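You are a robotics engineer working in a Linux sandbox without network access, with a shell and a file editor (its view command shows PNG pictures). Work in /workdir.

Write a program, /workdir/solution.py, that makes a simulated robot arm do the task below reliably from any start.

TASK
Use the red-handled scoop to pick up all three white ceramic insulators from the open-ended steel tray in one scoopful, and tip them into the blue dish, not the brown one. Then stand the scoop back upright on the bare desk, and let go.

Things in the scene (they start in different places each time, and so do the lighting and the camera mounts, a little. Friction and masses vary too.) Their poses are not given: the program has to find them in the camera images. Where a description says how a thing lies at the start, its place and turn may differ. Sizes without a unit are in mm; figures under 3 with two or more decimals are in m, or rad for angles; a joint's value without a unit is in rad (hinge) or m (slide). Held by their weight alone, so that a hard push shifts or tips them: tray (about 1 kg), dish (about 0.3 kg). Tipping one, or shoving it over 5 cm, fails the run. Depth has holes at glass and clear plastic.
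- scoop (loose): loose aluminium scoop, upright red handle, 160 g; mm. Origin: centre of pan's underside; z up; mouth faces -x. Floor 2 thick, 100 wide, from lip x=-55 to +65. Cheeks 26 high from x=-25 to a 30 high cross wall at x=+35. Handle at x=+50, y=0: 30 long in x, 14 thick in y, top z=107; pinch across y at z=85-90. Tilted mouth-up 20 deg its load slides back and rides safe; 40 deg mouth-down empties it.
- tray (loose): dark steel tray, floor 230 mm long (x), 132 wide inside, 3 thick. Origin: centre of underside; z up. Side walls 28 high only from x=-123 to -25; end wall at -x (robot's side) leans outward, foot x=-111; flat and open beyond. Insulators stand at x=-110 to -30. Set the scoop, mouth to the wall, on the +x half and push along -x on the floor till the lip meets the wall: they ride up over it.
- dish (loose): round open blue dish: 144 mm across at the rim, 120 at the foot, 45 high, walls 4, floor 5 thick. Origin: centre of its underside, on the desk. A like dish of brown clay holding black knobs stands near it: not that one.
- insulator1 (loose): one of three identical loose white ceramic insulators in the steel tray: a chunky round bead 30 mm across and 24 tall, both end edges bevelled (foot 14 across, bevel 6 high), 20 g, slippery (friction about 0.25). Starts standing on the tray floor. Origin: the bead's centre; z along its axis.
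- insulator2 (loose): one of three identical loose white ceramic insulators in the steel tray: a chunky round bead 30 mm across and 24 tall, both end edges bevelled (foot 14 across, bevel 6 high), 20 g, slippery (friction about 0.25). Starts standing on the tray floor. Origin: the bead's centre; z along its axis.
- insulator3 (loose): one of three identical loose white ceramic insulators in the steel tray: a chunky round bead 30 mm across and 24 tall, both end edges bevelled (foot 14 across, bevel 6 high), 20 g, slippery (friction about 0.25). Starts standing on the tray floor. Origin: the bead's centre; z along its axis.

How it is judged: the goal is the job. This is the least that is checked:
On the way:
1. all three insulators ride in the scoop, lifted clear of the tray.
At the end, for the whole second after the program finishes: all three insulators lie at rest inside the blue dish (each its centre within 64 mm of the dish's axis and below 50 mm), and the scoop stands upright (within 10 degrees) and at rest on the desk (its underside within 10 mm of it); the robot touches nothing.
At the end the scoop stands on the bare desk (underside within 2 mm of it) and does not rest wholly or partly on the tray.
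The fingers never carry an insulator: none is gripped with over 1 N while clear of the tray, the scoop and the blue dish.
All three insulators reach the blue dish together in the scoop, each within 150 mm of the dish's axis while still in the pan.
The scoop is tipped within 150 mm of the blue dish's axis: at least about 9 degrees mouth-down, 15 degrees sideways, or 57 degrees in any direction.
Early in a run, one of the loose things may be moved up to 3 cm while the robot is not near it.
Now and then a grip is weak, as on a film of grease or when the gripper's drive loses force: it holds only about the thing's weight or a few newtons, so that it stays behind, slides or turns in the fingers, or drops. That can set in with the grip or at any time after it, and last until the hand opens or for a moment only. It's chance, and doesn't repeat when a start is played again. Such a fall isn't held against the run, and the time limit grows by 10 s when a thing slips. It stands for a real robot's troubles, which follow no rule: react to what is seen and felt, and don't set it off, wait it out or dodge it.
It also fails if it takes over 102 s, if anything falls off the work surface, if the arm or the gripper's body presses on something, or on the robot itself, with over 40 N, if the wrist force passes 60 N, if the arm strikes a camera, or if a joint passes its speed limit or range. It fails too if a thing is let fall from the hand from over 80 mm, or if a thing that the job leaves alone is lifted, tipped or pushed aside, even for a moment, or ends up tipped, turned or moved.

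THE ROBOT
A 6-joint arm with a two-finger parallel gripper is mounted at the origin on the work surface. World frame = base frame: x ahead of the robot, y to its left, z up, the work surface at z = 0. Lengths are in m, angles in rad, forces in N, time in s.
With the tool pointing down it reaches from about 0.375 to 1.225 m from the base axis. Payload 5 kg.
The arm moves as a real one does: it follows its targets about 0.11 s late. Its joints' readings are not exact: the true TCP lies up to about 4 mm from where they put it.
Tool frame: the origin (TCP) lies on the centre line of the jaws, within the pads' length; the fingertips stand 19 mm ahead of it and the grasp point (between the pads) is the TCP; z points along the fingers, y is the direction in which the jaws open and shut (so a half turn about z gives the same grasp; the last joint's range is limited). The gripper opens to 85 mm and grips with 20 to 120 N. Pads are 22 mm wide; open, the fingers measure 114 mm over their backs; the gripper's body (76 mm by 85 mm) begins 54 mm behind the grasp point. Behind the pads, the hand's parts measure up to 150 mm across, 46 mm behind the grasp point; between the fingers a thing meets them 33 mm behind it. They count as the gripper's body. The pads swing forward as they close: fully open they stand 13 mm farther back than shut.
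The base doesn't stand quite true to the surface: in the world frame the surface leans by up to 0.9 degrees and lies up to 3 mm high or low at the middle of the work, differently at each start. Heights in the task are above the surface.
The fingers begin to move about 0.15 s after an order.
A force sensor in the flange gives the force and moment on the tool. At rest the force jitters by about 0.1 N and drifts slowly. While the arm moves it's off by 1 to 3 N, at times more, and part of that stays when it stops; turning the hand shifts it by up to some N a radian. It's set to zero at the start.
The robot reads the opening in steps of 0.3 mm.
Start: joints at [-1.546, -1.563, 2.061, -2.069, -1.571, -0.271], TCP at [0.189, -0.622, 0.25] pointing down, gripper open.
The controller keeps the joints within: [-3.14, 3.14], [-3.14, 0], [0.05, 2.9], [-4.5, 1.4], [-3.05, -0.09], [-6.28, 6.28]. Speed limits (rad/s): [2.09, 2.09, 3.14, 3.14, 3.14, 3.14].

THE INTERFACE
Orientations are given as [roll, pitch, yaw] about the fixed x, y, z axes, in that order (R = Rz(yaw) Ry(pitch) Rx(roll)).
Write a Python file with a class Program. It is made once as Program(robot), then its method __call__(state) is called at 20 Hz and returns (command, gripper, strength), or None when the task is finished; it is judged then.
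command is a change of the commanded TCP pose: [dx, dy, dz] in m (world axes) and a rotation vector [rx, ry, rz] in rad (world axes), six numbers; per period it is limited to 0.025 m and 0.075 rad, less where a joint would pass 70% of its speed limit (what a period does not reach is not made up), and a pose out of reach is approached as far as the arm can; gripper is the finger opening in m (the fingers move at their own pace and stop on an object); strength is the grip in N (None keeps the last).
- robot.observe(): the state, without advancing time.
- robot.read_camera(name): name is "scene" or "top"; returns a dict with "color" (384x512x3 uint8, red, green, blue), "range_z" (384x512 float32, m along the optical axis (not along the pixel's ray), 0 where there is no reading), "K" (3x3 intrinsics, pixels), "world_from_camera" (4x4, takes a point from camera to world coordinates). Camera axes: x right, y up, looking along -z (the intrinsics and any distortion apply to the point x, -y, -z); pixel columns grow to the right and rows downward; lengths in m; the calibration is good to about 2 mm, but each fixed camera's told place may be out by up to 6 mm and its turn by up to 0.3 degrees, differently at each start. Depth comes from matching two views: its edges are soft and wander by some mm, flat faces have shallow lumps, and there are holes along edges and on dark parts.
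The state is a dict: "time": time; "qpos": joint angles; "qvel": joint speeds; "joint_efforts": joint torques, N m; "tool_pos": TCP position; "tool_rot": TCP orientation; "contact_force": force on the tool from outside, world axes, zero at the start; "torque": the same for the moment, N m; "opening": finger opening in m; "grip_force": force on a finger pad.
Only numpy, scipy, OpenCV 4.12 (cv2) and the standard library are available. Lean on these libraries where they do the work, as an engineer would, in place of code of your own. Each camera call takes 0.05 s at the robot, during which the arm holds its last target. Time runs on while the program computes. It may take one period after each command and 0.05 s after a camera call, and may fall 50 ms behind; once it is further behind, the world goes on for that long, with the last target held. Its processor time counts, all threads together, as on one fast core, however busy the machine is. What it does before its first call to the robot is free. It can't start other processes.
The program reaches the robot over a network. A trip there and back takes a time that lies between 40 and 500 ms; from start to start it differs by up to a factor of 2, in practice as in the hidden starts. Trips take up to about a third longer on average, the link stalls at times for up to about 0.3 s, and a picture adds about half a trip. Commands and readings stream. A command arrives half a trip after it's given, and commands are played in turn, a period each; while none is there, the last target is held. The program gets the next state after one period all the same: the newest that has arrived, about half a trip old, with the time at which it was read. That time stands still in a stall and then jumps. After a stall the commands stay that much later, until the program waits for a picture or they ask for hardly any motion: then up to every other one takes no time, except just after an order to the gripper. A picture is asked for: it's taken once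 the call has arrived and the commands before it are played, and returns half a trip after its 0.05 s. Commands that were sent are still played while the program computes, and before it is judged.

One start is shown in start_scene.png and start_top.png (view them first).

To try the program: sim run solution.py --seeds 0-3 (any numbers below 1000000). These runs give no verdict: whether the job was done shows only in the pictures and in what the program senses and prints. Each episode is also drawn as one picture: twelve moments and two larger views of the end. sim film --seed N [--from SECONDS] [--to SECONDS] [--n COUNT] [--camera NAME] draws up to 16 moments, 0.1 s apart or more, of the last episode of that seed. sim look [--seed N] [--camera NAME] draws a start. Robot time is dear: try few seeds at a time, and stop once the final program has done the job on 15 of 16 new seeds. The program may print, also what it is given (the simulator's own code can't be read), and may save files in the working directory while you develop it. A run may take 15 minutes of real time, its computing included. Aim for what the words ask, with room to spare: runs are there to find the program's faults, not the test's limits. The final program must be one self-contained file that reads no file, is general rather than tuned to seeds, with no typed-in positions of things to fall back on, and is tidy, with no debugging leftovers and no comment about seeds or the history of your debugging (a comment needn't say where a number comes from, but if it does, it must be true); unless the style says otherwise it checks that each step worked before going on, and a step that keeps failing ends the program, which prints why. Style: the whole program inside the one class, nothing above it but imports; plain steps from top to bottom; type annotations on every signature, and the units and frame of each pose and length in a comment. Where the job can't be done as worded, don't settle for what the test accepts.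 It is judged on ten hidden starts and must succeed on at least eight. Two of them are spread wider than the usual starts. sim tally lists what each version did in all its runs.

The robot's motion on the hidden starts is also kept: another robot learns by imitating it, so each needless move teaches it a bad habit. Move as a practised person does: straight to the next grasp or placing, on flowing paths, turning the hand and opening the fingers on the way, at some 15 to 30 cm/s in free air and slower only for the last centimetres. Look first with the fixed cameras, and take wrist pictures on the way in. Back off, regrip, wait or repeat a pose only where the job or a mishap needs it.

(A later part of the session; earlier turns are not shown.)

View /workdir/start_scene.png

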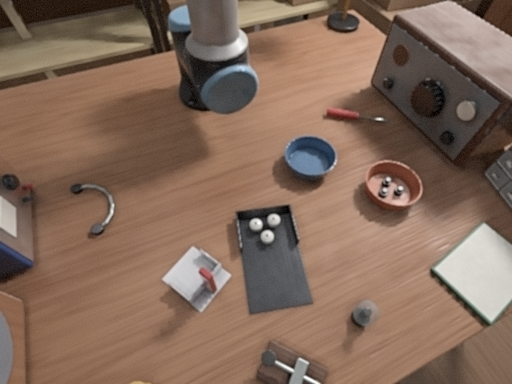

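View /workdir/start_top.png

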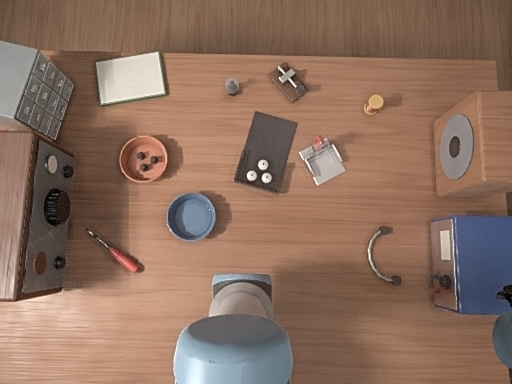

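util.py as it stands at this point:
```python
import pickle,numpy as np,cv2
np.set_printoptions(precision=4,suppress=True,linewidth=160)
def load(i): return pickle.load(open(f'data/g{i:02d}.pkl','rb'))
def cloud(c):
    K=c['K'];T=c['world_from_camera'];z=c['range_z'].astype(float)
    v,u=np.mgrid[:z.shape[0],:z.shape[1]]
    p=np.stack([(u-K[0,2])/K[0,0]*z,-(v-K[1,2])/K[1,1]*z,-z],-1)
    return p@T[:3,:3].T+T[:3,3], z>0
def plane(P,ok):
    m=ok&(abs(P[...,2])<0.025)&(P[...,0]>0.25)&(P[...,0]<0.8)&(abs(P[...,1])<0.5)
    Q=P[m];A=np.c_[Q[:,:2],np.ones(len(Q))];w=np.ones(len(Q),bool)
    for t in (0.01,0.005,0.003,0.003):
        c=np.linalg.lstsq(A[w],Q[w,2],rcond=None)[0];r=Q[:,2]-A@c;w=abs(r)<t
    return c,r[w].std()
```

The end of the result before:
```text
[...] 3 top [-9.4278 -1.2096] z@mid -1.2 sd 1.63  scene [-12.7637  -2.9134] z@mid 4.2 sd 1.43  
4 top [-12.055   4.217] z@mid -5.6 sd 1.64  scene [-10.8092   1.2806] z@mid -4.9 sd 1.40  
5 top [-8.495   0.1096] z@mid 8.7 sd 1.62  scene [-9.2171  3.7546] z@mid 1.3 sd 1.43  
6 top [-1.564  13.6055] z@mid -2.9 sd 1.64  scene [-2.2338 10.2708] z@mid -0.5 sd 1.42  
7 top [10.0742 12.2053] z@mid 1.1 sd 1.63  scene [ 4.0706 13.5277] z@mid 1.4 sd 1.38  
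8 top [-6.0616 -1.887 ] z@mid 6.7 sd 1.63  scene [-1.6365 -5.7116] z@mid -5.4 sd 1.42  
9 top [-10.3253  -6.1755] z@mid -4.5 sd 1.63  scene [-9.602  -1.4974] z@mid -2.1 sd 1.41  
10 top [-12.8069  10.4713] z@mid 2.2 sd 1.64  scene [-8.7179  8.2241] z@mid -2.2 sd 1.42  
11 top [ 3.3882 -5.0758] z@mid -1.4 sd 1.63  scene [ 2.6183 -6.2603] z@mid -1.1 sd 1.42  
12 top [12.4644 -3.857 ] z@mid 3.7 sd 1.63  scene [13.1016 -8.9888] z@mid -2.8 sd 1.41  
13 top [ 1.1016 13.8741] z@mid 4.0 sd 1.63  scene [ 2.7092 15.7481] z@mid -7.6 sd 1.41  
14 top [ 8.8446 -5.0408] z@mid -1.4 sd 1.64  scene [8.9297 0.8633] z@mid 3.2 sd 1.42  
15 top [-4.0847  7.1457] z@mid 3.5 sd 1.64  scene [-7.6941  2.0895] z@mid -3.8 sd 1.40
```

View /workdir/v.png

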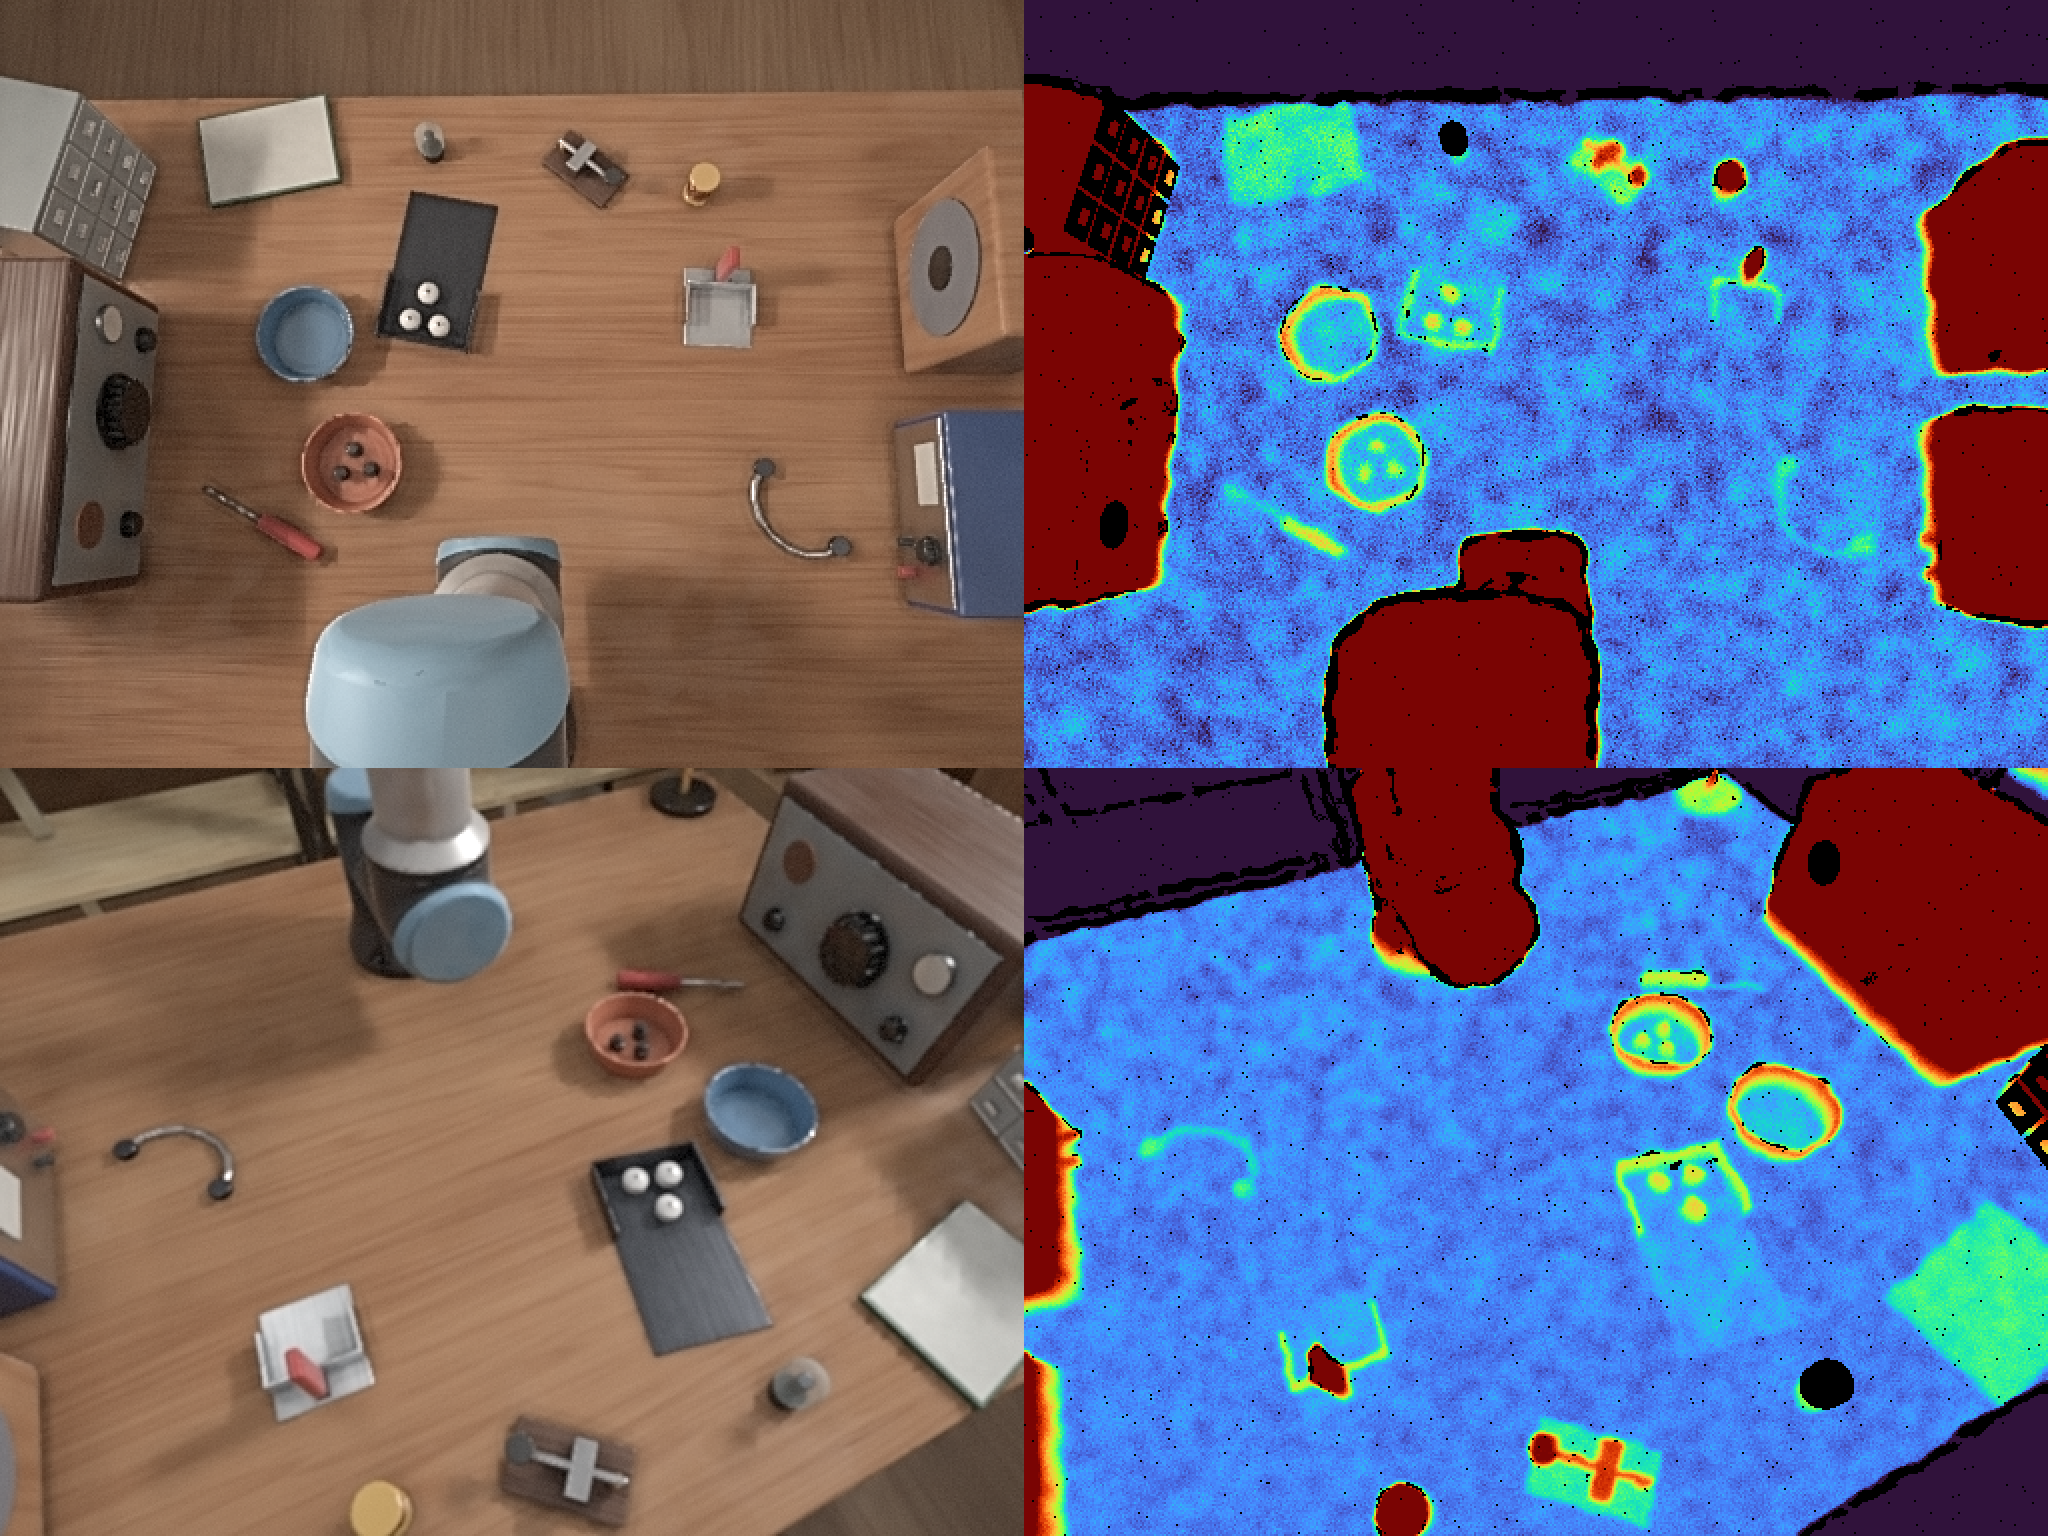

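```bash
cd /workdir; cat > v2.py <<'E'
from util import *
def ortho(c,cx,cy,half,z,res=0.0005):
    P,ok=cloud(c);pl,_=plane(P,ok)
    g=np.arange(-half,half,res);X,Y=np.meshgrid(cx-g,cy-g,indexing='ij')
    W=np.stack([X,Y,pl[0]*X+pl[1]*Y+pl[2]+z],-1);T=c['world_from_camera'];p=(W-T[:3,3])@T[:3,:3];K=c['K']
    u=K[0,2]+K[0,0]*p[...,0]/-p[...,2];v=K[1,2]+K[1,1]*p[...,1]/p[...,2]
    return cv2.remap(c['color'],u.astype('f4'),v.astype('f4'),cv2.INTER_CUBIC)[...,::-1]
rows=[]
for i,sc,tr in ((1,(.62,-.33),(.66,.08)),(6,(.53,-.2),(.6,-.05)),(10,(.65,-.33),(.62,-.15))):
    d=load(i)
    rows.append(np.hstack([ortho(d[n],*p,.15,.002,.0006) for p in (sc,tr) for n in ('top','scene')]))
cv2.imwrite('v.png',np.vstack(rows))
# UR10e FK check
def fk(q):
    d=[.1807,0,0,.17415,.11985,.11655];a=[0,-.6127,-.57155,0,0,0];al=[np.pi/2,0,0,np.pi/2,-np.pi/2,0]
    T=np.diag([-1.,-1,1,1])
    for i in range(6):
        c,s,ca,sa=np.cos(q[i]),np.sin(q[i]),np.cos(al[i]),np.sin(al[i])
        T=T@np.array([[c,-s*ca,s*sa,a[i]*c],[s,c*ca,-c*sa,a[i]*s],[0,sa,ca,d[i]],[0,0,0,1]])
    return T
print(fk(d['state']['qpos']),d['state']['tool_pos'])
E
python3 v2.py
```

View /workdir/v.png

```text
[[-0.9566 -0.2915  0.      0.1896]
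 [-0.2915  0.9566 -0.0001 -0.6221]
 [ 0.     -0.0001 -1.      0.4039]
 [ 0.      0.      0.      1.    ]] [ 0.1895 -0.6218  0.2503]
```

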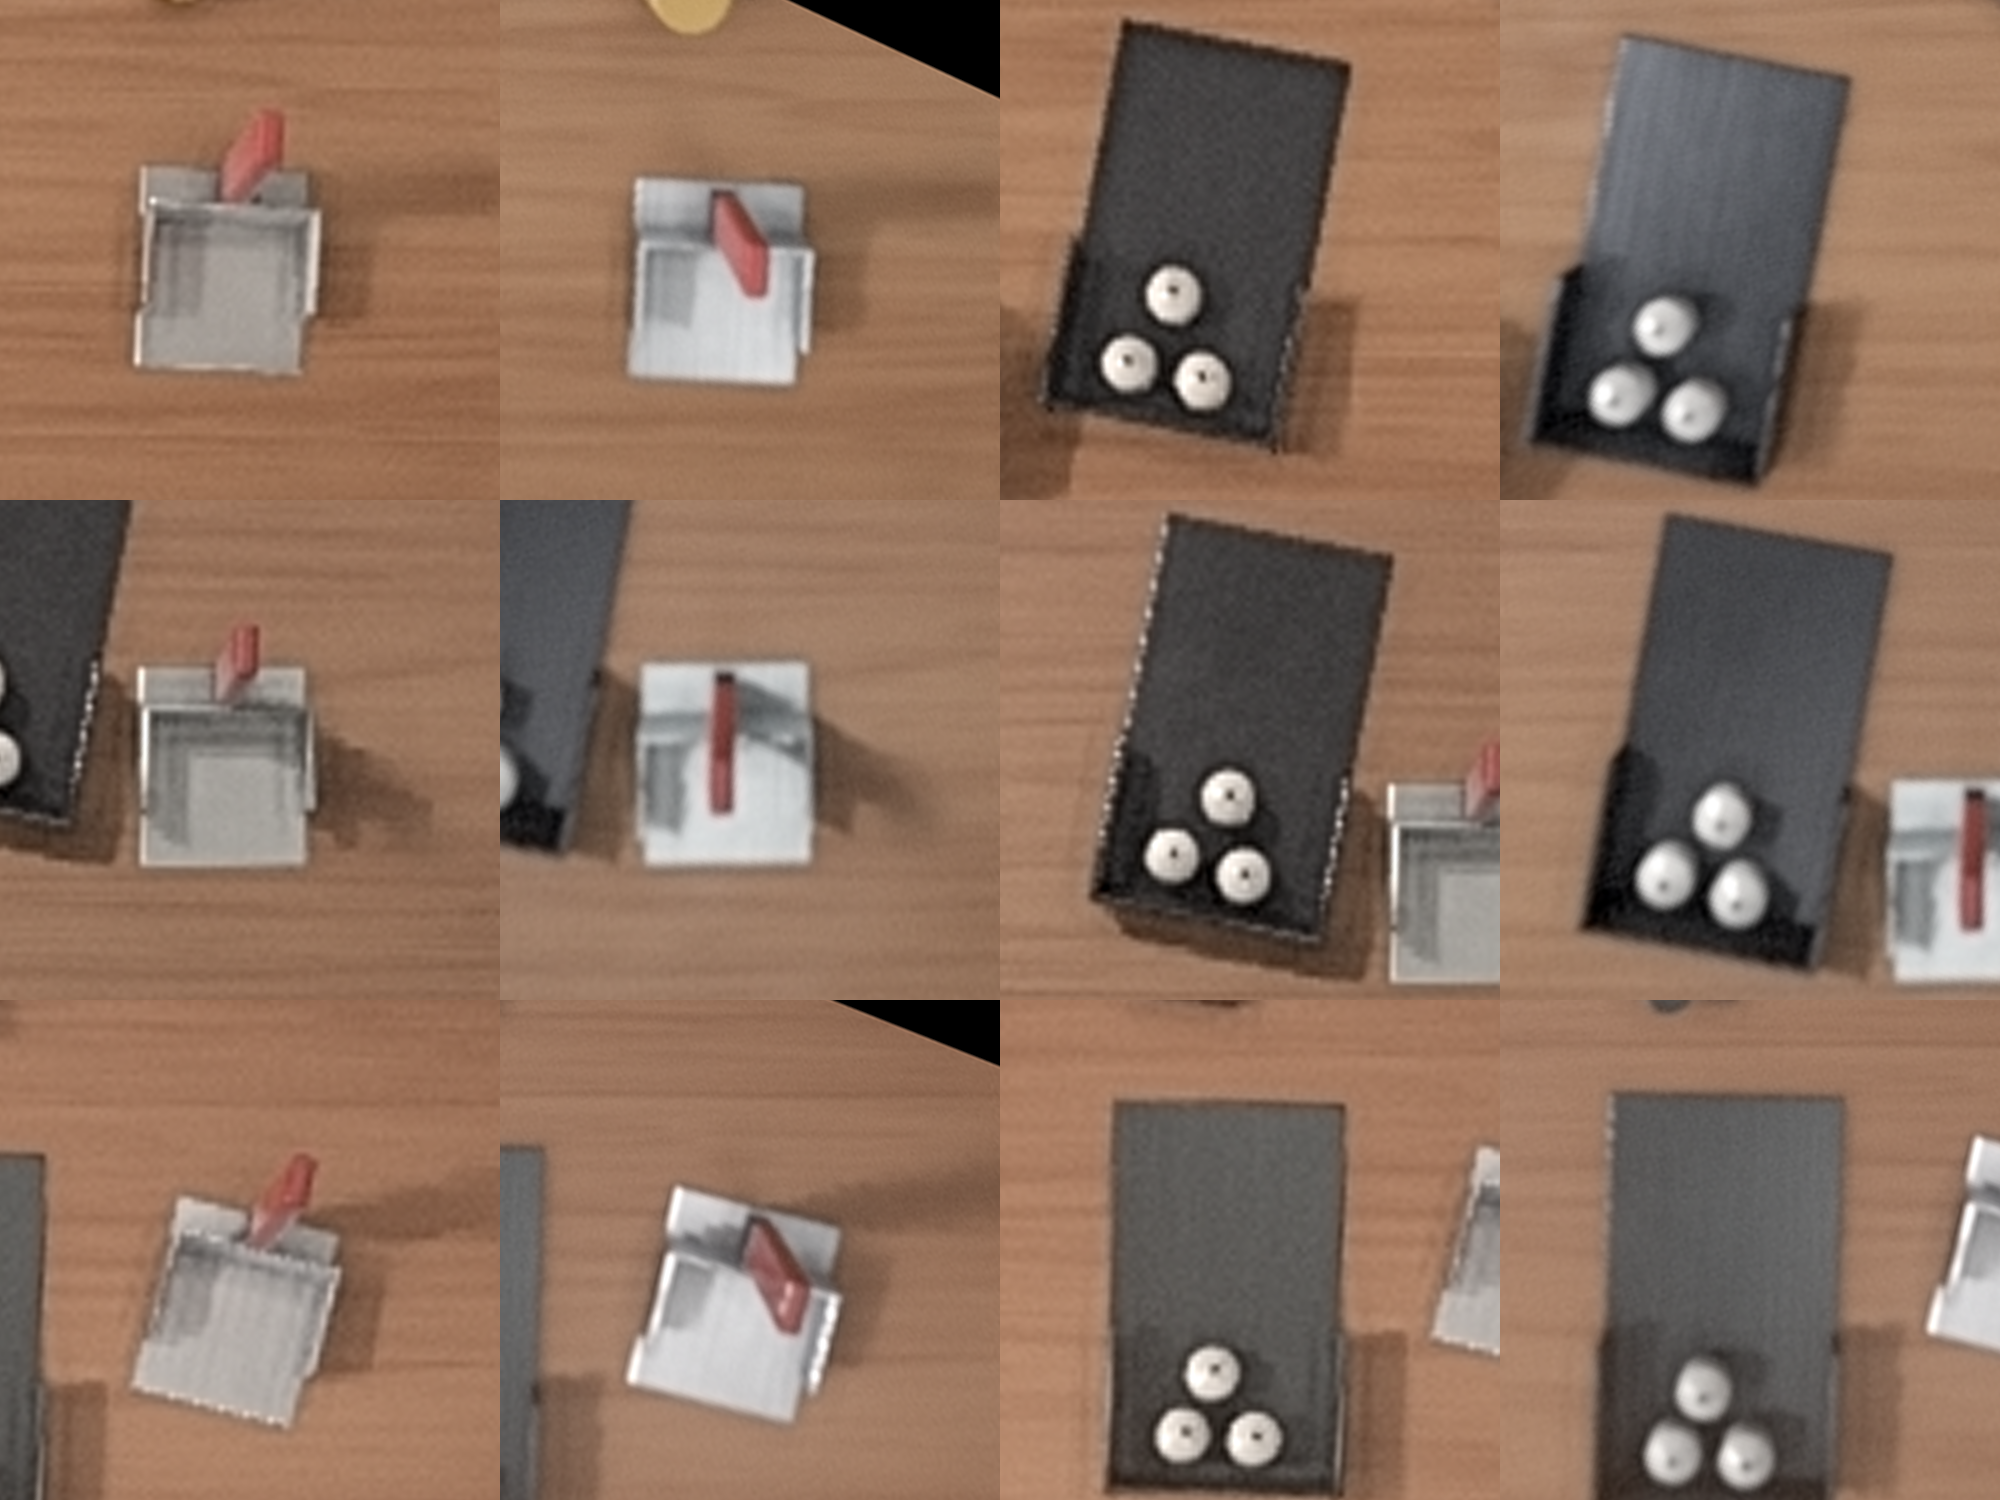

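```bash
cd /workdir; python3 -c "import scipy,numpy;print(scipy.__version__,numpy.__version__)"; cat > v3.py <<'E'
from util import *
rows=[]
for i,n in ((15,'top'),(7,'scene'),(4,'scene'),(14,'top')):
    c=load(i)[n];f=cv2.GaussianBlur(c['color'].astype('f4'),(0,0),.7);R,G,B=cv2.split(f)
    k=np.median(B/R)
    ch=[(B-k*R)*2+60,(R-.6*B)*1.8,((R-G)-(G-B))/(R+10)*400+60]
    rows.append(np.hstack([c['color'][...,::-1]]+[np.repeat(np.clip(x,0,255).astype('u1')[...,None],3,2) for x in ch]))
    print(k)
cv2.imwrite('v.png',np.vstack(rows))
E
python3 v3.py
```

View /workdir/v.png

```text
1.16.1 2.3.5
0.6010602
0.6431643
0.6011045
0.5956236
```

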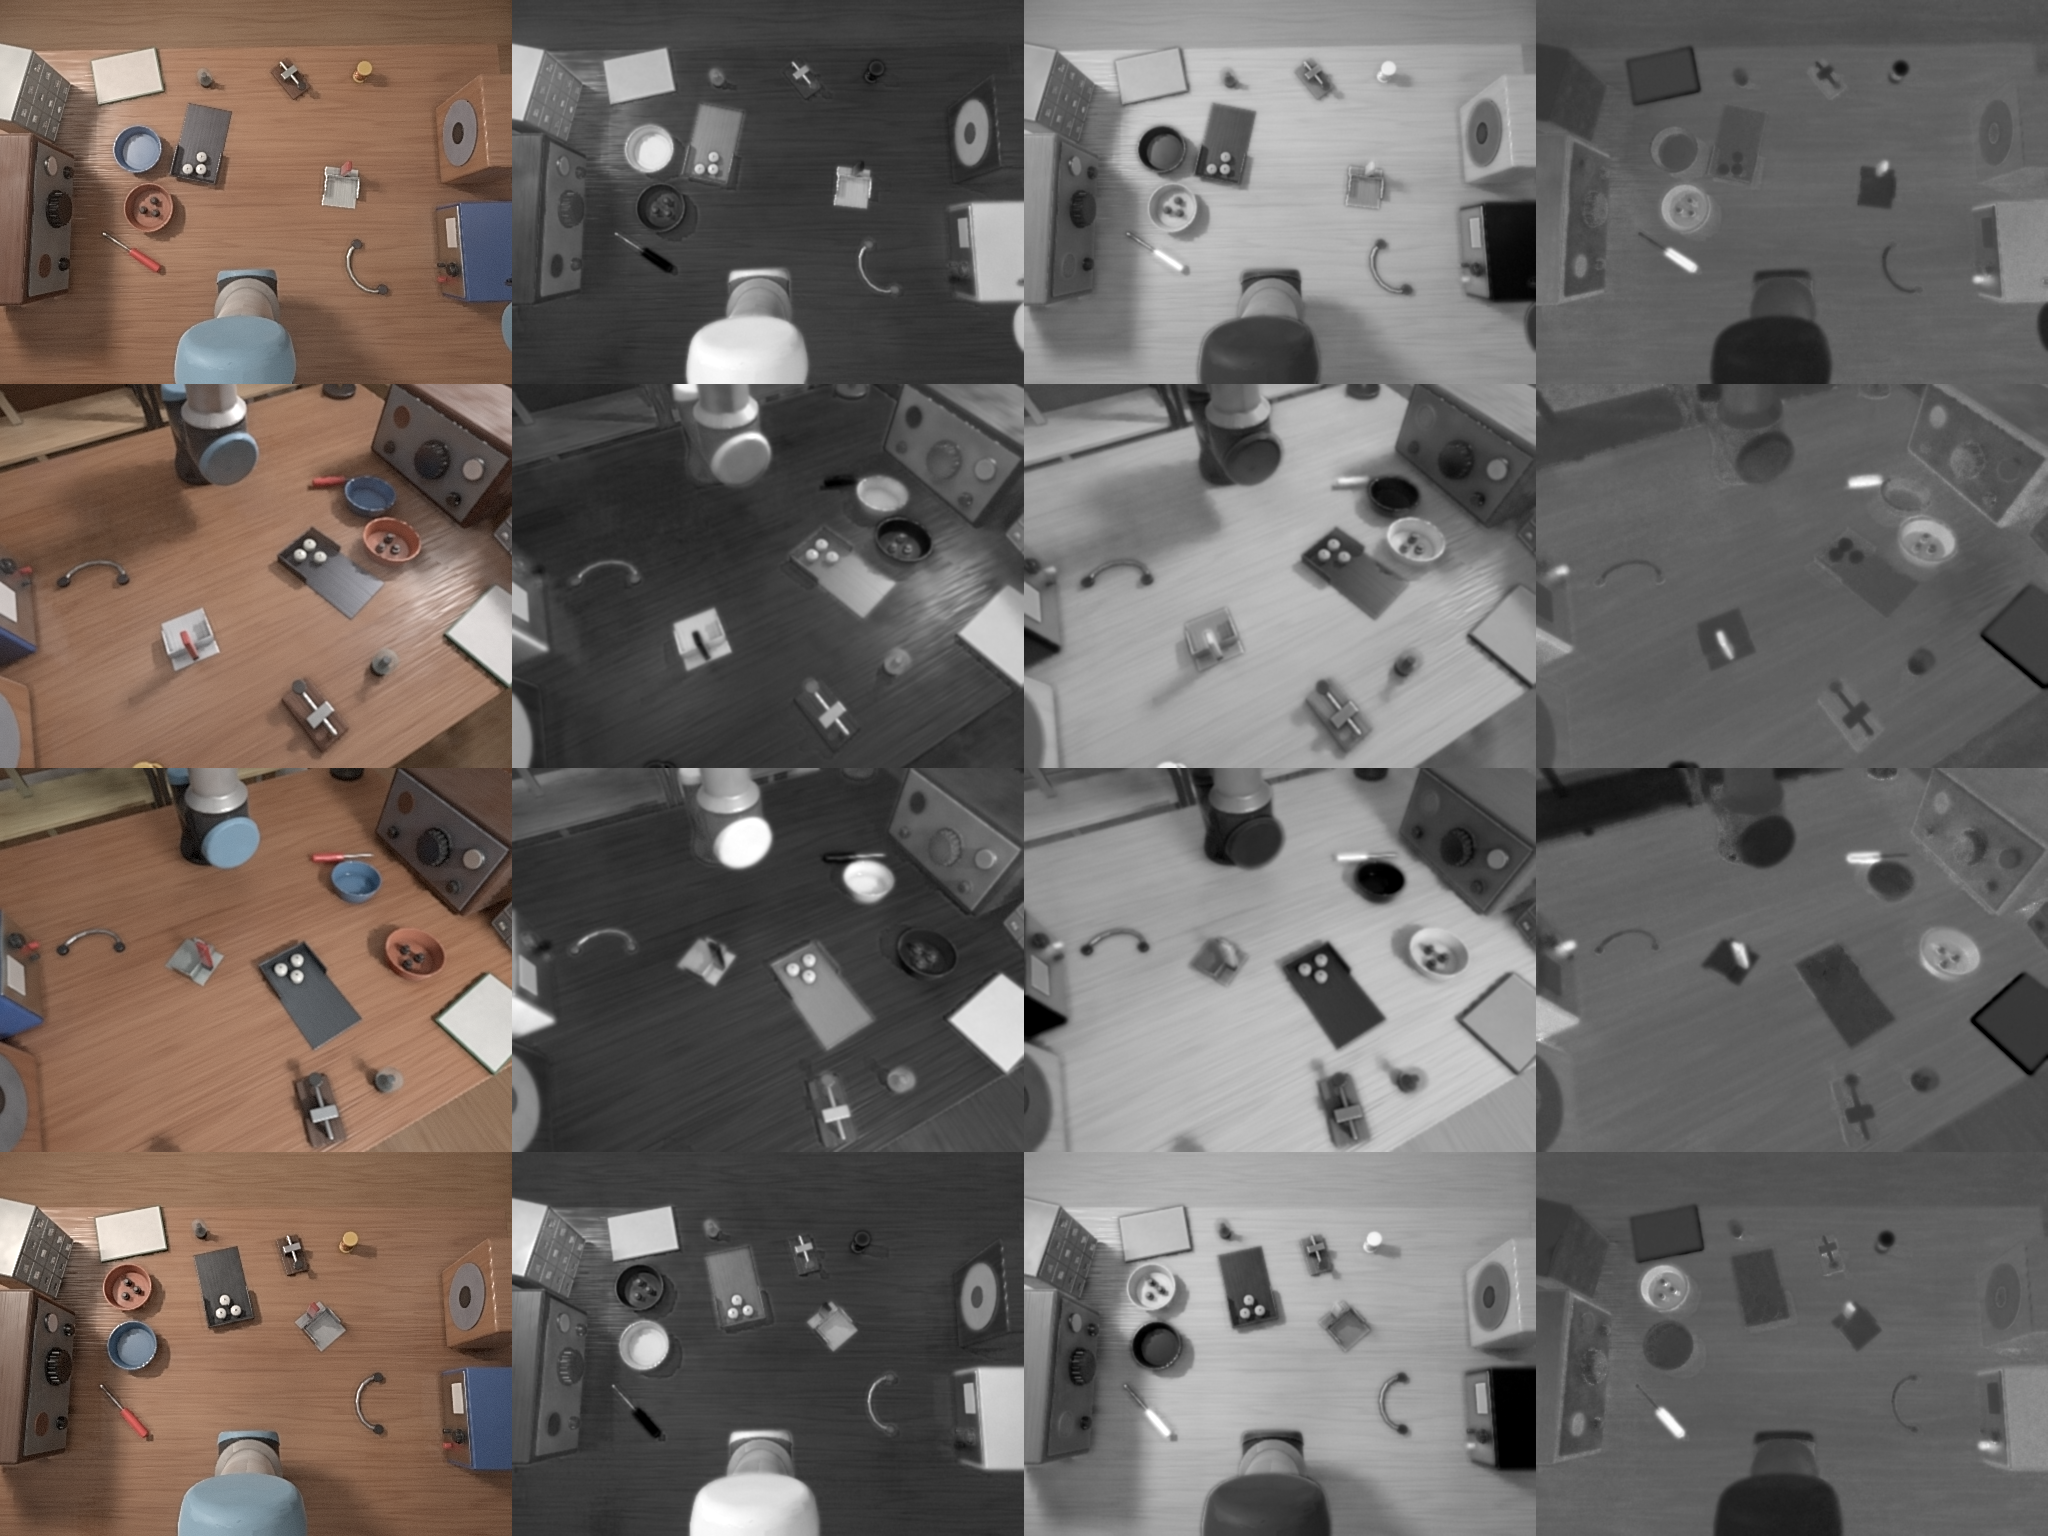

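```bash
cd /workdir; cat > per.py <<'E'
import cv2, numpy as np, time
from scipy.optimize import differential_evolution
from scipy.spatial.transform import Rotation
from types import SimpleNamespace as NS
class Per:
    def __init__(self):
        e=self.edge
        self.scoop_outline=np.vstack([e((-55,-44,1),(-55,44,1),(-1,0),10),e((65,-44,1),(65,44,1),(1,0),10)]+
            [x for s in (-1,1) for x in (e((-51,50*s,1),(-33,50*s,1),(0,s),3),e((45,50*s,1),(61,50*s,1),(0,s),3),e((-18,50*s,0),(28,50*s,0),(0,s),5,(0,0,26)))])
        self.tray_outline=np.vstack([e((115,-62,2),(115,62,2),(1,0),12),e((-115,-60,0),(-115,60,0),(-1,0),12,(-8,0,28))]+
            [x for s in (-1,1) for x in (e((-5,69*s,2),(108,69*s,2),(0,s),10),e((-108,69*s,0),(-35,69*s,0),(0,s),6,(0,0,28)))])
        a=np.linspace(0,2*np.pi,36,endpoint=False);n=np.c_[np.cos(a),np.sin(a),0*a]
        self.dish_outline=np.stack([n*.06,n*.072+[0,0,.045],n],1)
        self.handle=np.array([(x,y,z) for x in (.038,.062) for y in (-.004,.004) for z in (.04,.06,.08,.10)])
        self.cams={}
    @staticmethod
    def edge(a,b,n,k,rise=(0,0,0)):
        low=np.linspace(a,b,k)/1000
        return np.stack([low,low+np.array(rise)/1000,np.tile([*n,0],(k,1))],1)
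    @staticmethod
    def cloud(pic,T):
        K=pic['K'];z=pic['range_z']
        v,u=np.indices(z.shape,dtype=np.float32)
        p=np.dstack([(u-K[0,2])/K[0,0]*z,(K[1,2]-v)/K[1,1]*z,-z]).astype(np.float32)
        p=cv2.transform(p,T[:3]);p[z<=0]=np.nan
        return p
    def plane(self,pic):
        p=self.cloud(pic,pic['world_from_camera'])[::3,::3].reshape(-1,3).astype(float)
        r=np.hypot(p[:,0],p[:,1]);p=p[(abs(p[:,2])<.03)&(r>.25)&(r<.9)&(p[:,0]>0.15)]
        A=np.c_[p[:,:2],np.ones(len(p))];w=np.ones(len(p),bool)
        for t in (.01,.005,.004,.004):
            c=np.linalg.lstsq(A[w],p[w,2])[0];w=abs(A@c-p[:,2])<t
        n=np.array([-c[0],-c[1],1]);return n/np.linalg.norm(n),p[w].mean(0)
    def level(self,pics):
        pl={k:self.plane(p) for k,p in pics.items()}
        n=sum(p[0] for p in pl.values());mid=np.mean([p[1] for p in pl.values()],0)*[1,1,0]
        R=Rotation.align_vectors(n,[0,0,1])[0].as_matrix()
        W=np.eye(4);W[:3,:3]=R;W[:3,3]=mid-R@mid;self.world_from_desk=W
        for k,p in pics.items():
            told=p['world_from_camera'];T=np.linalg.inv(W)@told
            T[:3,:3]=Rotation.align_vectors([0,0,1],pl[k][0])[0].as_matrix()@told[:3,:3]
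            T[2,3]=(told[:3,3]-pl[k][1])@pl[k][0];self.cams[k]=T
    def view(self,name,pic):
        T=self.cams[name];r,g,b=cv2.split(cv2.GaussianBlur(pic['color'].astype(np.float32),(0,0),.7))
        k=np.median(b[::4,::4]/(r[::4,::4]+1))
        return NS(name=name,eye=T[:3,3],P=pic['K']@np.diag([1,-1,-1])@np.linalg.inv(T)[:3],points=self.cloud(pic,T),
          pale=(b-k*r)/70,dark=(.6*b-r)/70,blue=(b-r)/100,red=np.clip(((r-2*g+b)/(r+10)-.08)/.15,0,1),white=np.minimum(r,b),rgb=pic['color'])
    @staticmethod
    def frames(p):
        p=np.atleast_2d(p);T=np.tile(np.eye(4),(len(p),1,1))
        T[:,:3,:3]=Rotation.from_euler('ZY',p[:,3:5]).as_matrix();T[:,:3,3]=p[:,:3];return T
    @staticmethod
    def sample(v,ch,T,pts):
        q=(v.P@T)@np.c_[pts,np.ones(len(pts))].T
        return cv2.remap(ch,(q[:,0]/q[:,2]).astype('f4'),(q[:,1]/q[:,2]).astype('f4'),cv2.INTER_LINEAR,borderMode=cv2.BORDER_REPLICATE)
    def silhouette(self,v,outline,T):
        eye=(v.eye-T[:3,3])@T[:3,:3];low,high,n=outline.transpose(1,0,2)
        out=lambda p:(((p-eye)*eye[2]/(eye[2]-p[:,2:]))*n).sum(1)
        return np.where((out(high)>out(low))[:,None],high,low),n
    def fit(self,v,ch,outline,guess,spread,handle=False,gap=(.003,.008)):
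        p,n=self.silhouette(v,outline,self.frames(guess)[0])
        inner=np.vstack([p-n*g for g in gap]);outer=np.vstack([p+n*g for g in gap])
        free=np.flatnonzero(spread)
        def cost(x):
            q=np.tile(guess,(x.shape[1],1));q[:,free]+=x.T;T=self.frames(q)
            s=np.tanh(self.sample(v,ch,T,inner)-self.sample(v,ch,T,outer)).mean(1)
            if handle: s=s+.3*self.sample(v,v.red,T,self.handle).mean(1)
            return -s
        r=differential_evolution(cost,[(-spread[i],spread[i]) for i in free],strategy='randtobest1bin',popsize=25,maxiter=35,tol=.002,recombination=.9,polish=False,vectorized=True,updating='deferred',rng=0)
        q=np.array(guess,float);q[free]+=r.x;return q,-r.fun
    def blobs(self,v,mask,least):
        n,lab,st,_=cv2.connectedComponentsWithStats(mask.astype('u1'))
        return [v.points[lab==i] for i in range(1,n) if st[i,4]>=least]
    def find_scoop(self,v):
        z=v.points[...,2];best=[]
        for b in self.blobs(v,(v.red>.6)&(z>.06)&(z<.125),6):
            h=np.median(b,0)
            pan=v.points[(np.hypot(v.points[...,0]-h[0],v.points[...,1]-h[1])<.115)&(z<.04)&(v.pale>.5)]
            if len(pan)<100: continue
            d=h-pan.mean(0);yaw=np.arctan2(d[1],d[0])
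            g=np.array([h[0]-.05*np.cos(yaw),h[1]-.05*np.sin(yaw),0,yaw,0])
            best.append(self.fit(v,v.pale,self.scoop_outline,g,[.025,.025,0,.5,0],True))
        return max(best,key=lambda b:b[1])
    def find_dish(self,v):
        z=v.points[...,2];best=[]
        for b in self.blobs(v,(v.blue>.25)&(z<.055),400):
            best.append(self.fit(v,v.blue,self.dish_outline,np.array([*b.mean(0)[:2],0,0,0]),[.03,.03,0,0,0]))
        return max(best,key=lambda b:b[1])
    def find_tray(self,v):
        z=v.points[...,2];best=[]
        m=(v.dark>np.median(v.dark)*.55)&(v.blue>-.25)&(v.blue<.25)&(z<.035)&(z>-.015)
        m=cv2.morphologyEx(m.astype('u1'),cv2.MORPH_OPEN,np.ones((5,5)))
        for b in self.blobs(v,m,1200):
            c,(w,h),a=cv2.minAreaRect(b[:,:2]);yaw=np.radians(a+90*(h>w))
            hi=b[b[:,2]>.012]
            if len(hi)==0: continue
            if (hi[:,:2].mean(0)-c)@[np.cos(yaw),np.sin(yaw)]>0: yaw+=np.pi
            yaw=(yaw+np.pi)%(2*np.pi)-np.pi
            best.append(self.fit(v,v.dark,self.tray_outline,np.array([*c,0,yaw,0]),[.03,.03,0,.25,0]))
        return max(best,key=lambda b:b[1])
    def draw(self,im,v,outline,q,S=1,col=(0,255,0)):
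        T=self.frames(q)[0] if np.ndim(q)==1 else q;p,n=self.silhouette(v,outline,T);u=(v.P@T@np.c_[p,np.ones(len(p))].T);u=(u[:2]/u[2]).T
        for x in u: cv2.circle(im,tuple(np.round((x+.5)*S-.5).astype(int)),1,col,-1)
E
cat > t1.py <<'E'
from util import *
from per import *
P=Per();ims=[]
for i in range(16):
    d=load(i);t=time.time();P.level({n:d[n] for n in('top','scene')});vt=P.view('top',d['top']);vs=P.view('scene',d['scene']);t1=time.time()
    s,t_,di=P.find_scoop(vt),P.find_tray(vt),P.find_dish(vt);t2=time.time()
    s2=P.fit(vs,vs.pale,P.scoop_outline,s[0],[.04,.04,0,.3,0],True)
    t3=P.fit(vs,vs.dark,P.tray_outline,t_[0],[.04,.04,0,.3,0])
    d2=P.fit(vs,vs.blue,P.dish_outline,di[0],[.04,.04,0,0,0])
    print(i,f'{t1-t:.2f} {t2-t1:.2f}',*[f'| {a[0][[0,1,3]].round(2)} {a[1]:.2f} {b[1]:.2f} d={((b[0]-a[0])[[0,1,3]]*[1000,1000,57.3]).round(1)}' for a,b in((s,s2),(t_,t3),(di,d2))])
    if i in(4,7,15):
      row=[]
      for v,qs in((vt,(s,t_,di)),(vs,(s2,t3,d2))):
        im=cv2.resize(v.rgb[...,::-1],None,fx=3,fy=3,interpolation=cv2.INTER_CUBIC)
        for o,q in zip((P.scoop_outline,P.tray_outline,P.dish_outline),qs):P.draw(im,v,o,q[0],3)
        row.append(im[250:850,280:1300])
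      ims.append(np.hstack(row))
cv2.imwrite('v.png',np.vstack(ims))
E
OMP_NUM_THREADS=1 python3 t1.py
```

View /workdir/v.png

```text
Traceback (most recent call last):
  File "/workdir/t1.py", line 6, in <module>
    s,t_,di=P.find_scoop(vt),P.find_tray(vt),P.find_dish(vt);t2=time.time()
                             ~~~~~~~~~~~^^^^
  File "/workdir/per.py", line 94, in find_tray
    c,(w,h),a=cv2.minAreaRect(b[:,:2]);yaw=np.radians(a+90*(h>w))
              ~~~~~~~~~~~~~~~^^^^^^^^^
cv2.error: OpenCV(4.12.0) /io/opencv/modules/imgproc/src/convhull.cpp:143: error: (-215:Assertion failed) total >= 0 && (depth == CV_32F || depth == CV_32S) in function 'convexHull'
```

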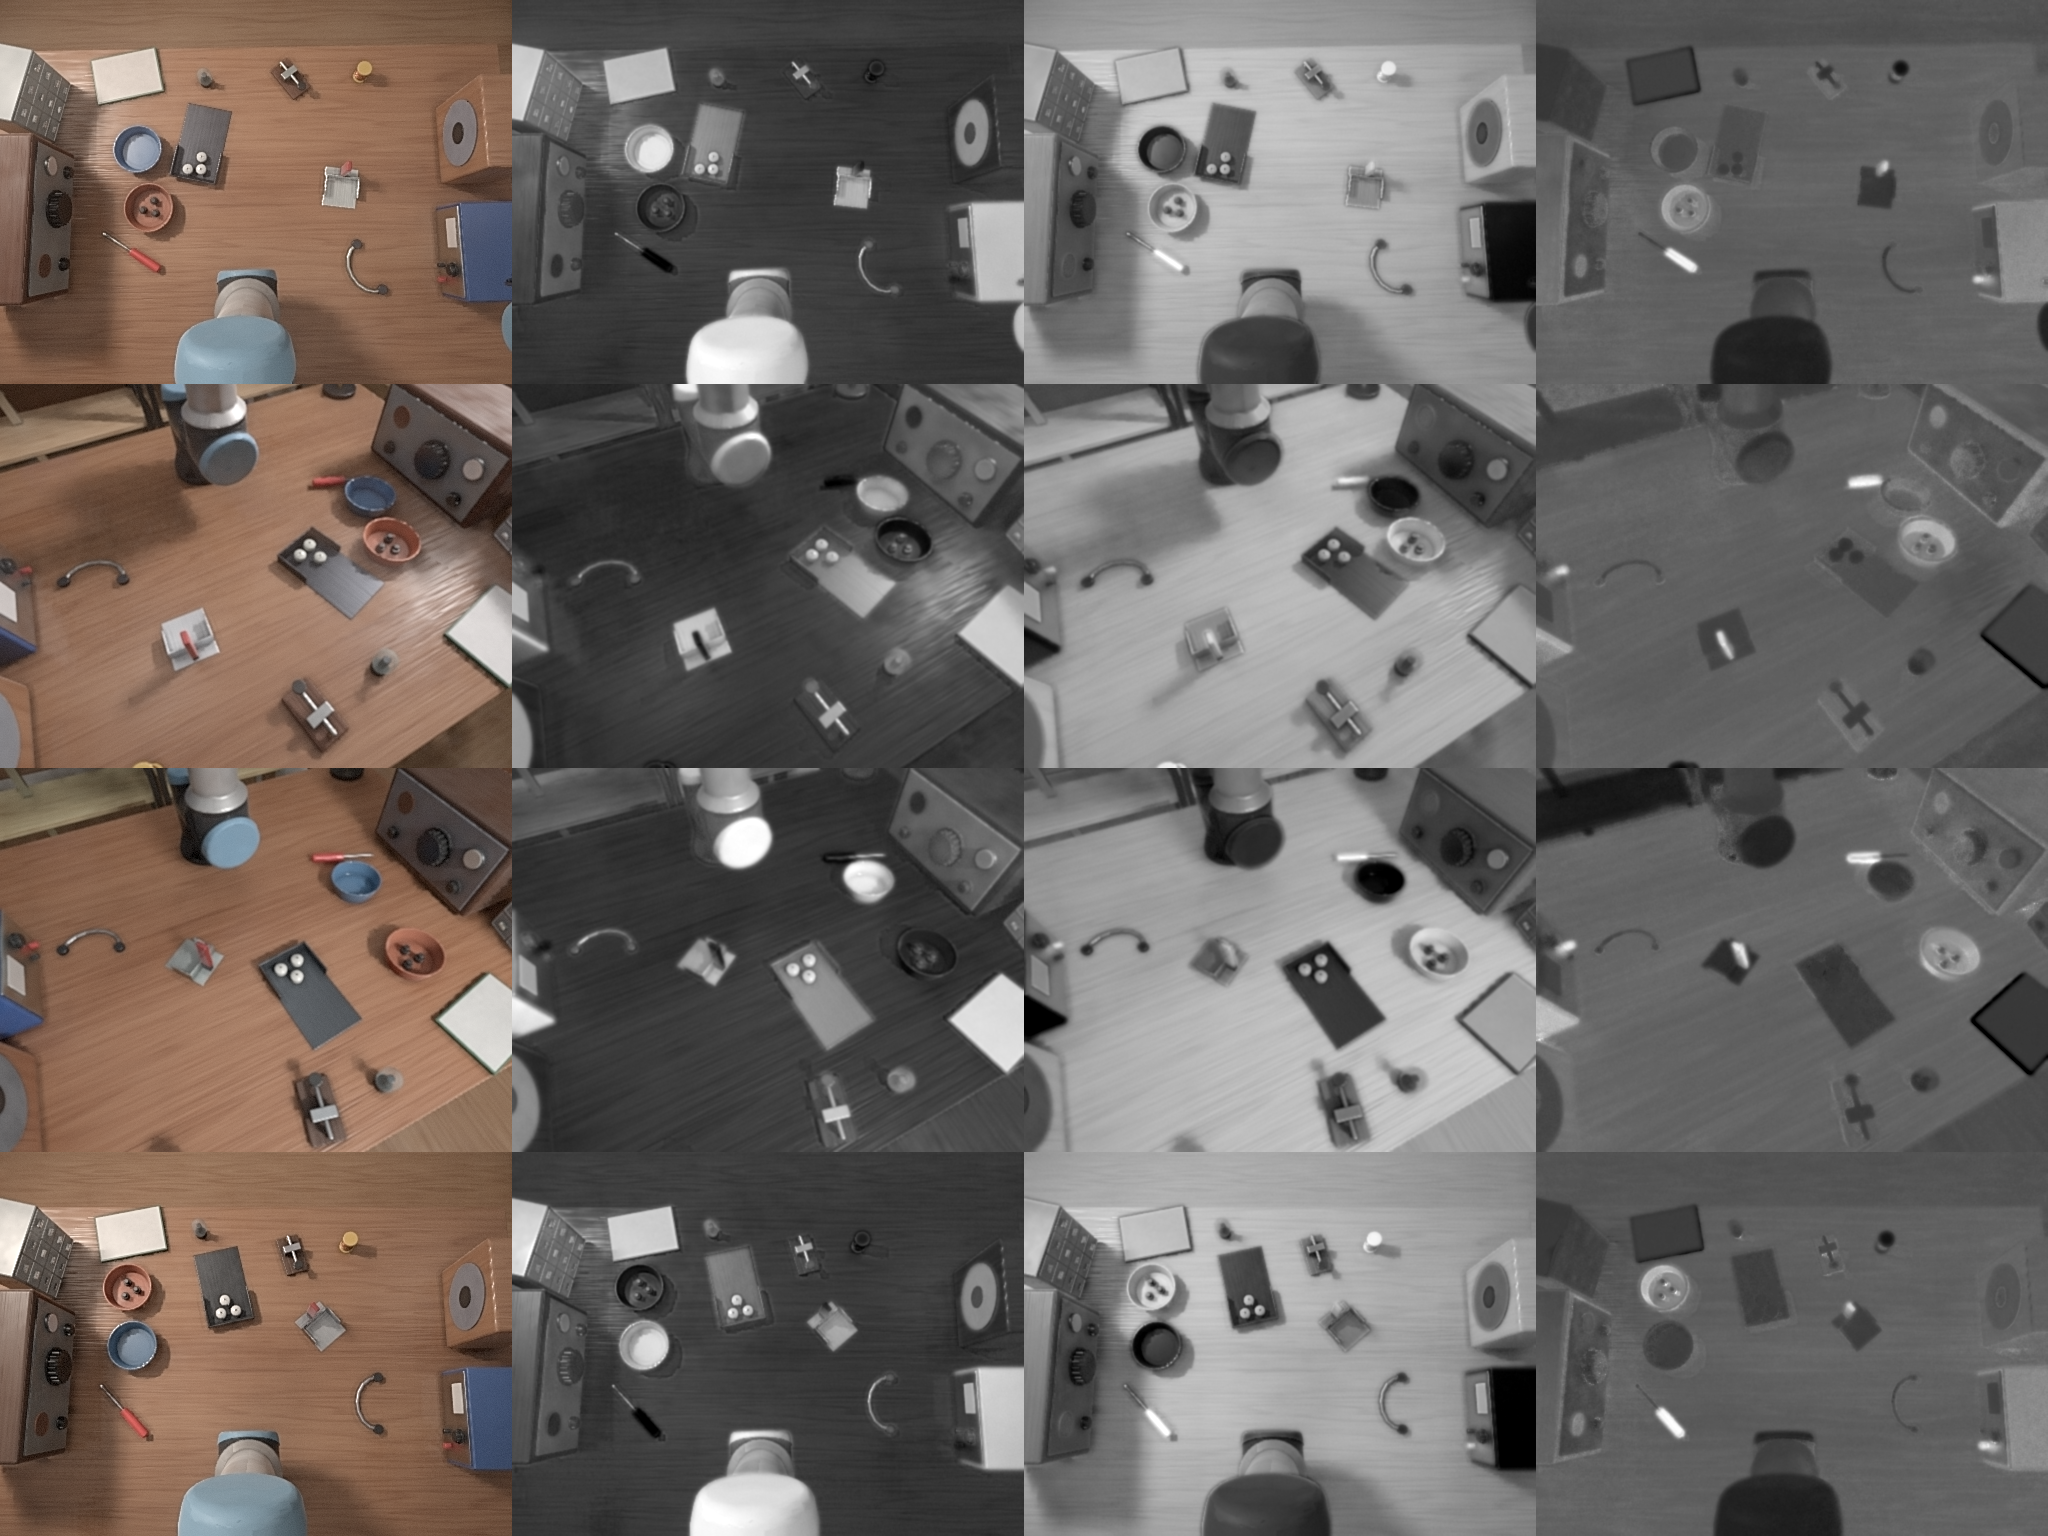

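```bash
cd /workdir; sed -i 's/cv2.minAreaRect(b\[:,:2\])/cv2.minAreaRect(b[:,:2].copy())/; s/&(z<.035)&(z>-.015)/\&~(abs(z-.01)>.025)/; s/return \[v.points\[lab==i\] for/return [v.points[(lab==i)\&np.isfinite(v.points[...,2])] for/' per.py; OMP_NUM_THREADS=1 python3 t1.py
```

```text
Traceback (most recent call last):
  File "/workdir/t1.py", line 6, in <module>
    s,t_,di=P.find_scoop(vt),P.find_tray(vt),P.find_dish(vt);t2=time.time()
                                             ~~~~~~~~~~~^^^^
  File "/workdir/per.py", line 88, in find_dish
    return max(best,key=lambda b:b[1])
ValueError: max() iterable argument is empty
```

```bash
cd /workdir; cat > t0.py <<'E'
from util import *
from per import *
P=Per()
for i in range(16):
    d=load(i);P.level({n:d[n] for n in('top','scene')})
    for n in ('top','scene'):
      v=P.view(n,d[n]);z=v.points[...,2]
      print(i,n,[(len(b),b.mean(0).round(2).tolist()) for b in P.blobs(v,(v.blue>.15)&(z<.055),150)], np.percentile(v.blue[(v.blue>.1)&(z<.055)],[10,50,90]))
E
python3 t0.py
```

```text
0 top [(1749, [0.3400000035762787, 0.3700000047683716, 0.009999999776482582])] [0.2006 0.2345 0.2909]
0 scene [(1014, [0.3199999928474426, 0.3799999952316284, 0.019999999552965164])] [0.1803 0.3111 0.3566]
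1 top [(1568, [0.5699999928474426, 0.3100000023841858, 0.009999999776482582])] [0.2036 0.276  0.3469]
1 scene [(1792, [0.5400000214576721, 0.3199999928474426, 0.019999999552965164])] [0.2342 0.4078 0.482 ]
2 top [(1682, [0.36000001430511475, 0.30000001192092896, 0.009999999776482582])] [0.2112 0.2707 0.3349]
2 scene [(1213, [0.3400000035762787, 0.3100000023841858, 0.019999999552965164])] [0.2018 0.3878 0.4728]
3 top [(1435, [0.5799999833106995, 0.4099999964237213, 0.009999999776482582])] [0.174  0.1999 0.2729]
3 scene [(1534, [0.5600000023841858, 0.41999998688697815, 0.019999999552965164])] [0.1961 0.3065 0.3492]
4 top [(1766, [0.3700000047683716, 0.3499999940395355, 0.009999999776482582])] [0.1889 0.2763 0.3384]
4 scene [(1319, [0.36000001430511475, 0.3499999940395355, 0.019999999552965164]), (488, [0.4300000071525574, -0.5899999737739563, 0.029999999329447746])] [0.2325 0.4852 0.5707]
5 top [(1481, [0.5199999809265137, 0.3799999952316284, 0.009999999776482582])] [0.1477 0.2043 0.2787]
5 scene [(1120, [0.5, 0.4000000059604645, 0.019999999552965164])] [0.1279 0.2179 0.3171]
6 top [(1726, [0.3799999952316284, 0.3199999928474426, 0.009999999776482582])] [0.249  0.3583 0.446 ]
6 scene [(1252, [0.36000001430511475, 0.33000001311302185, 0.019999999552965164]), (493, [0.4300000071525574, -0.5899999737739563, 0.029999999329447746])] [0.2539 0.4963 0.648 ]
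7 top [(1727, [0.38999998569488525, 0.3799999952316284, 0.009999999776482582])] [0.2024 0.2507 0.3148]
7 scene [(1161, [0.3799999952316284, 0.38999998569488525, 0.019999999552965164])] [0.1685 0.2497 0.3167]
8 top [(1463, [0.6399999856948853, 0.3199999928474426, 0.009999999776482582])] [0.1991 0.239  0.3099]
8 scene [(1300, [0.6200000047683716, 0.3400000035762787, 0.019999999552965164])] [0.113  0.1901 0.3165]
9 top [(1484, [0.5899999737739563, 0.36000001430511475, 0.009999999776482582])] [0.1587 0.2421 0.2862]
9 scene [(1747, [0.5600000023841858, 0.3700000047683716, 0.019999999552965164]), (302, [0.41999998688697815, -0.5799999833106995, 0.029999999329447746])] [0.244  0.4428 0.6013]
10 top [(245, [0.6100000143051147, 0.4000000059604645, 0.019999999552965164])] [0.1156 0.1311 0.1671]
10 scene [(1480, [0.5699999928474426, 0.4000000059604645, 0.019999999552965164])] [0.1546 0.2335 0.2994]
11 top [(1625, [0.4099999964237213, 0.1599999964237213, 0.009999999776482582])] [0.2214 0.3252 0.418 ]
11 scene [(1441, [0.4000000059604645, 0.1599999964237213, 0.009999999776482582]), (327, [0.4300000071525574, -0.5799999833106995, 0.029999999329447746])] [0.2115 0.4277 0.574 ]
12 top [(1655, [0.5600000023841858, 0.4000000059604645, 0.009999999776482582])] [0.2148 0.3294 0.4134]
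12 scene [(1628, [0.5400000214576721, 0.4099999964237213, 0.019999999552965164]), (319, [0.4300000071525574, -0.5799999833106995, 0.029999999329447746])] [0.2554 0.4579 0.6199]
13 top [(1318, [0.5099999904632568, 0.25999999046325684, 0.009999999776482582])] [0.1353 0.2482 0.2967]
13 scene [(1632, [0.5, 0.2800000011920929, 0.019999999552965164]), (286, [0.41999998688697815, -0.5799999833106995, 0.029999999329447746])] [0.2754 0.4766 0.5905]
14 top [(1619, [0.5, 0.3700000047683716, 0.009999999776482582])] [0.1707 0.2601 0.2994]
14 scene [(1511, [0.49000000953674316, 0.3700000047683716, 0.019999999552965164]), (381, [0.4300000071525574, -0.5799999833106995, 0.029999999329447746])] [0.2234 0.3561 0.4813]
15 top [(1261, [0.6200000047683716, 0.3400000035762787, 0.009999999776482582])] [0.1311 0.2128 0.2662]
15 scene [(2077, [0.6000000238418579, 0.3499999940395355, 0.019999999552965164]), (280, [0.4300000071525574, -0.5699999928474426, 0.029999999329447746])] [0.2626 0.5001 0.6242]
```

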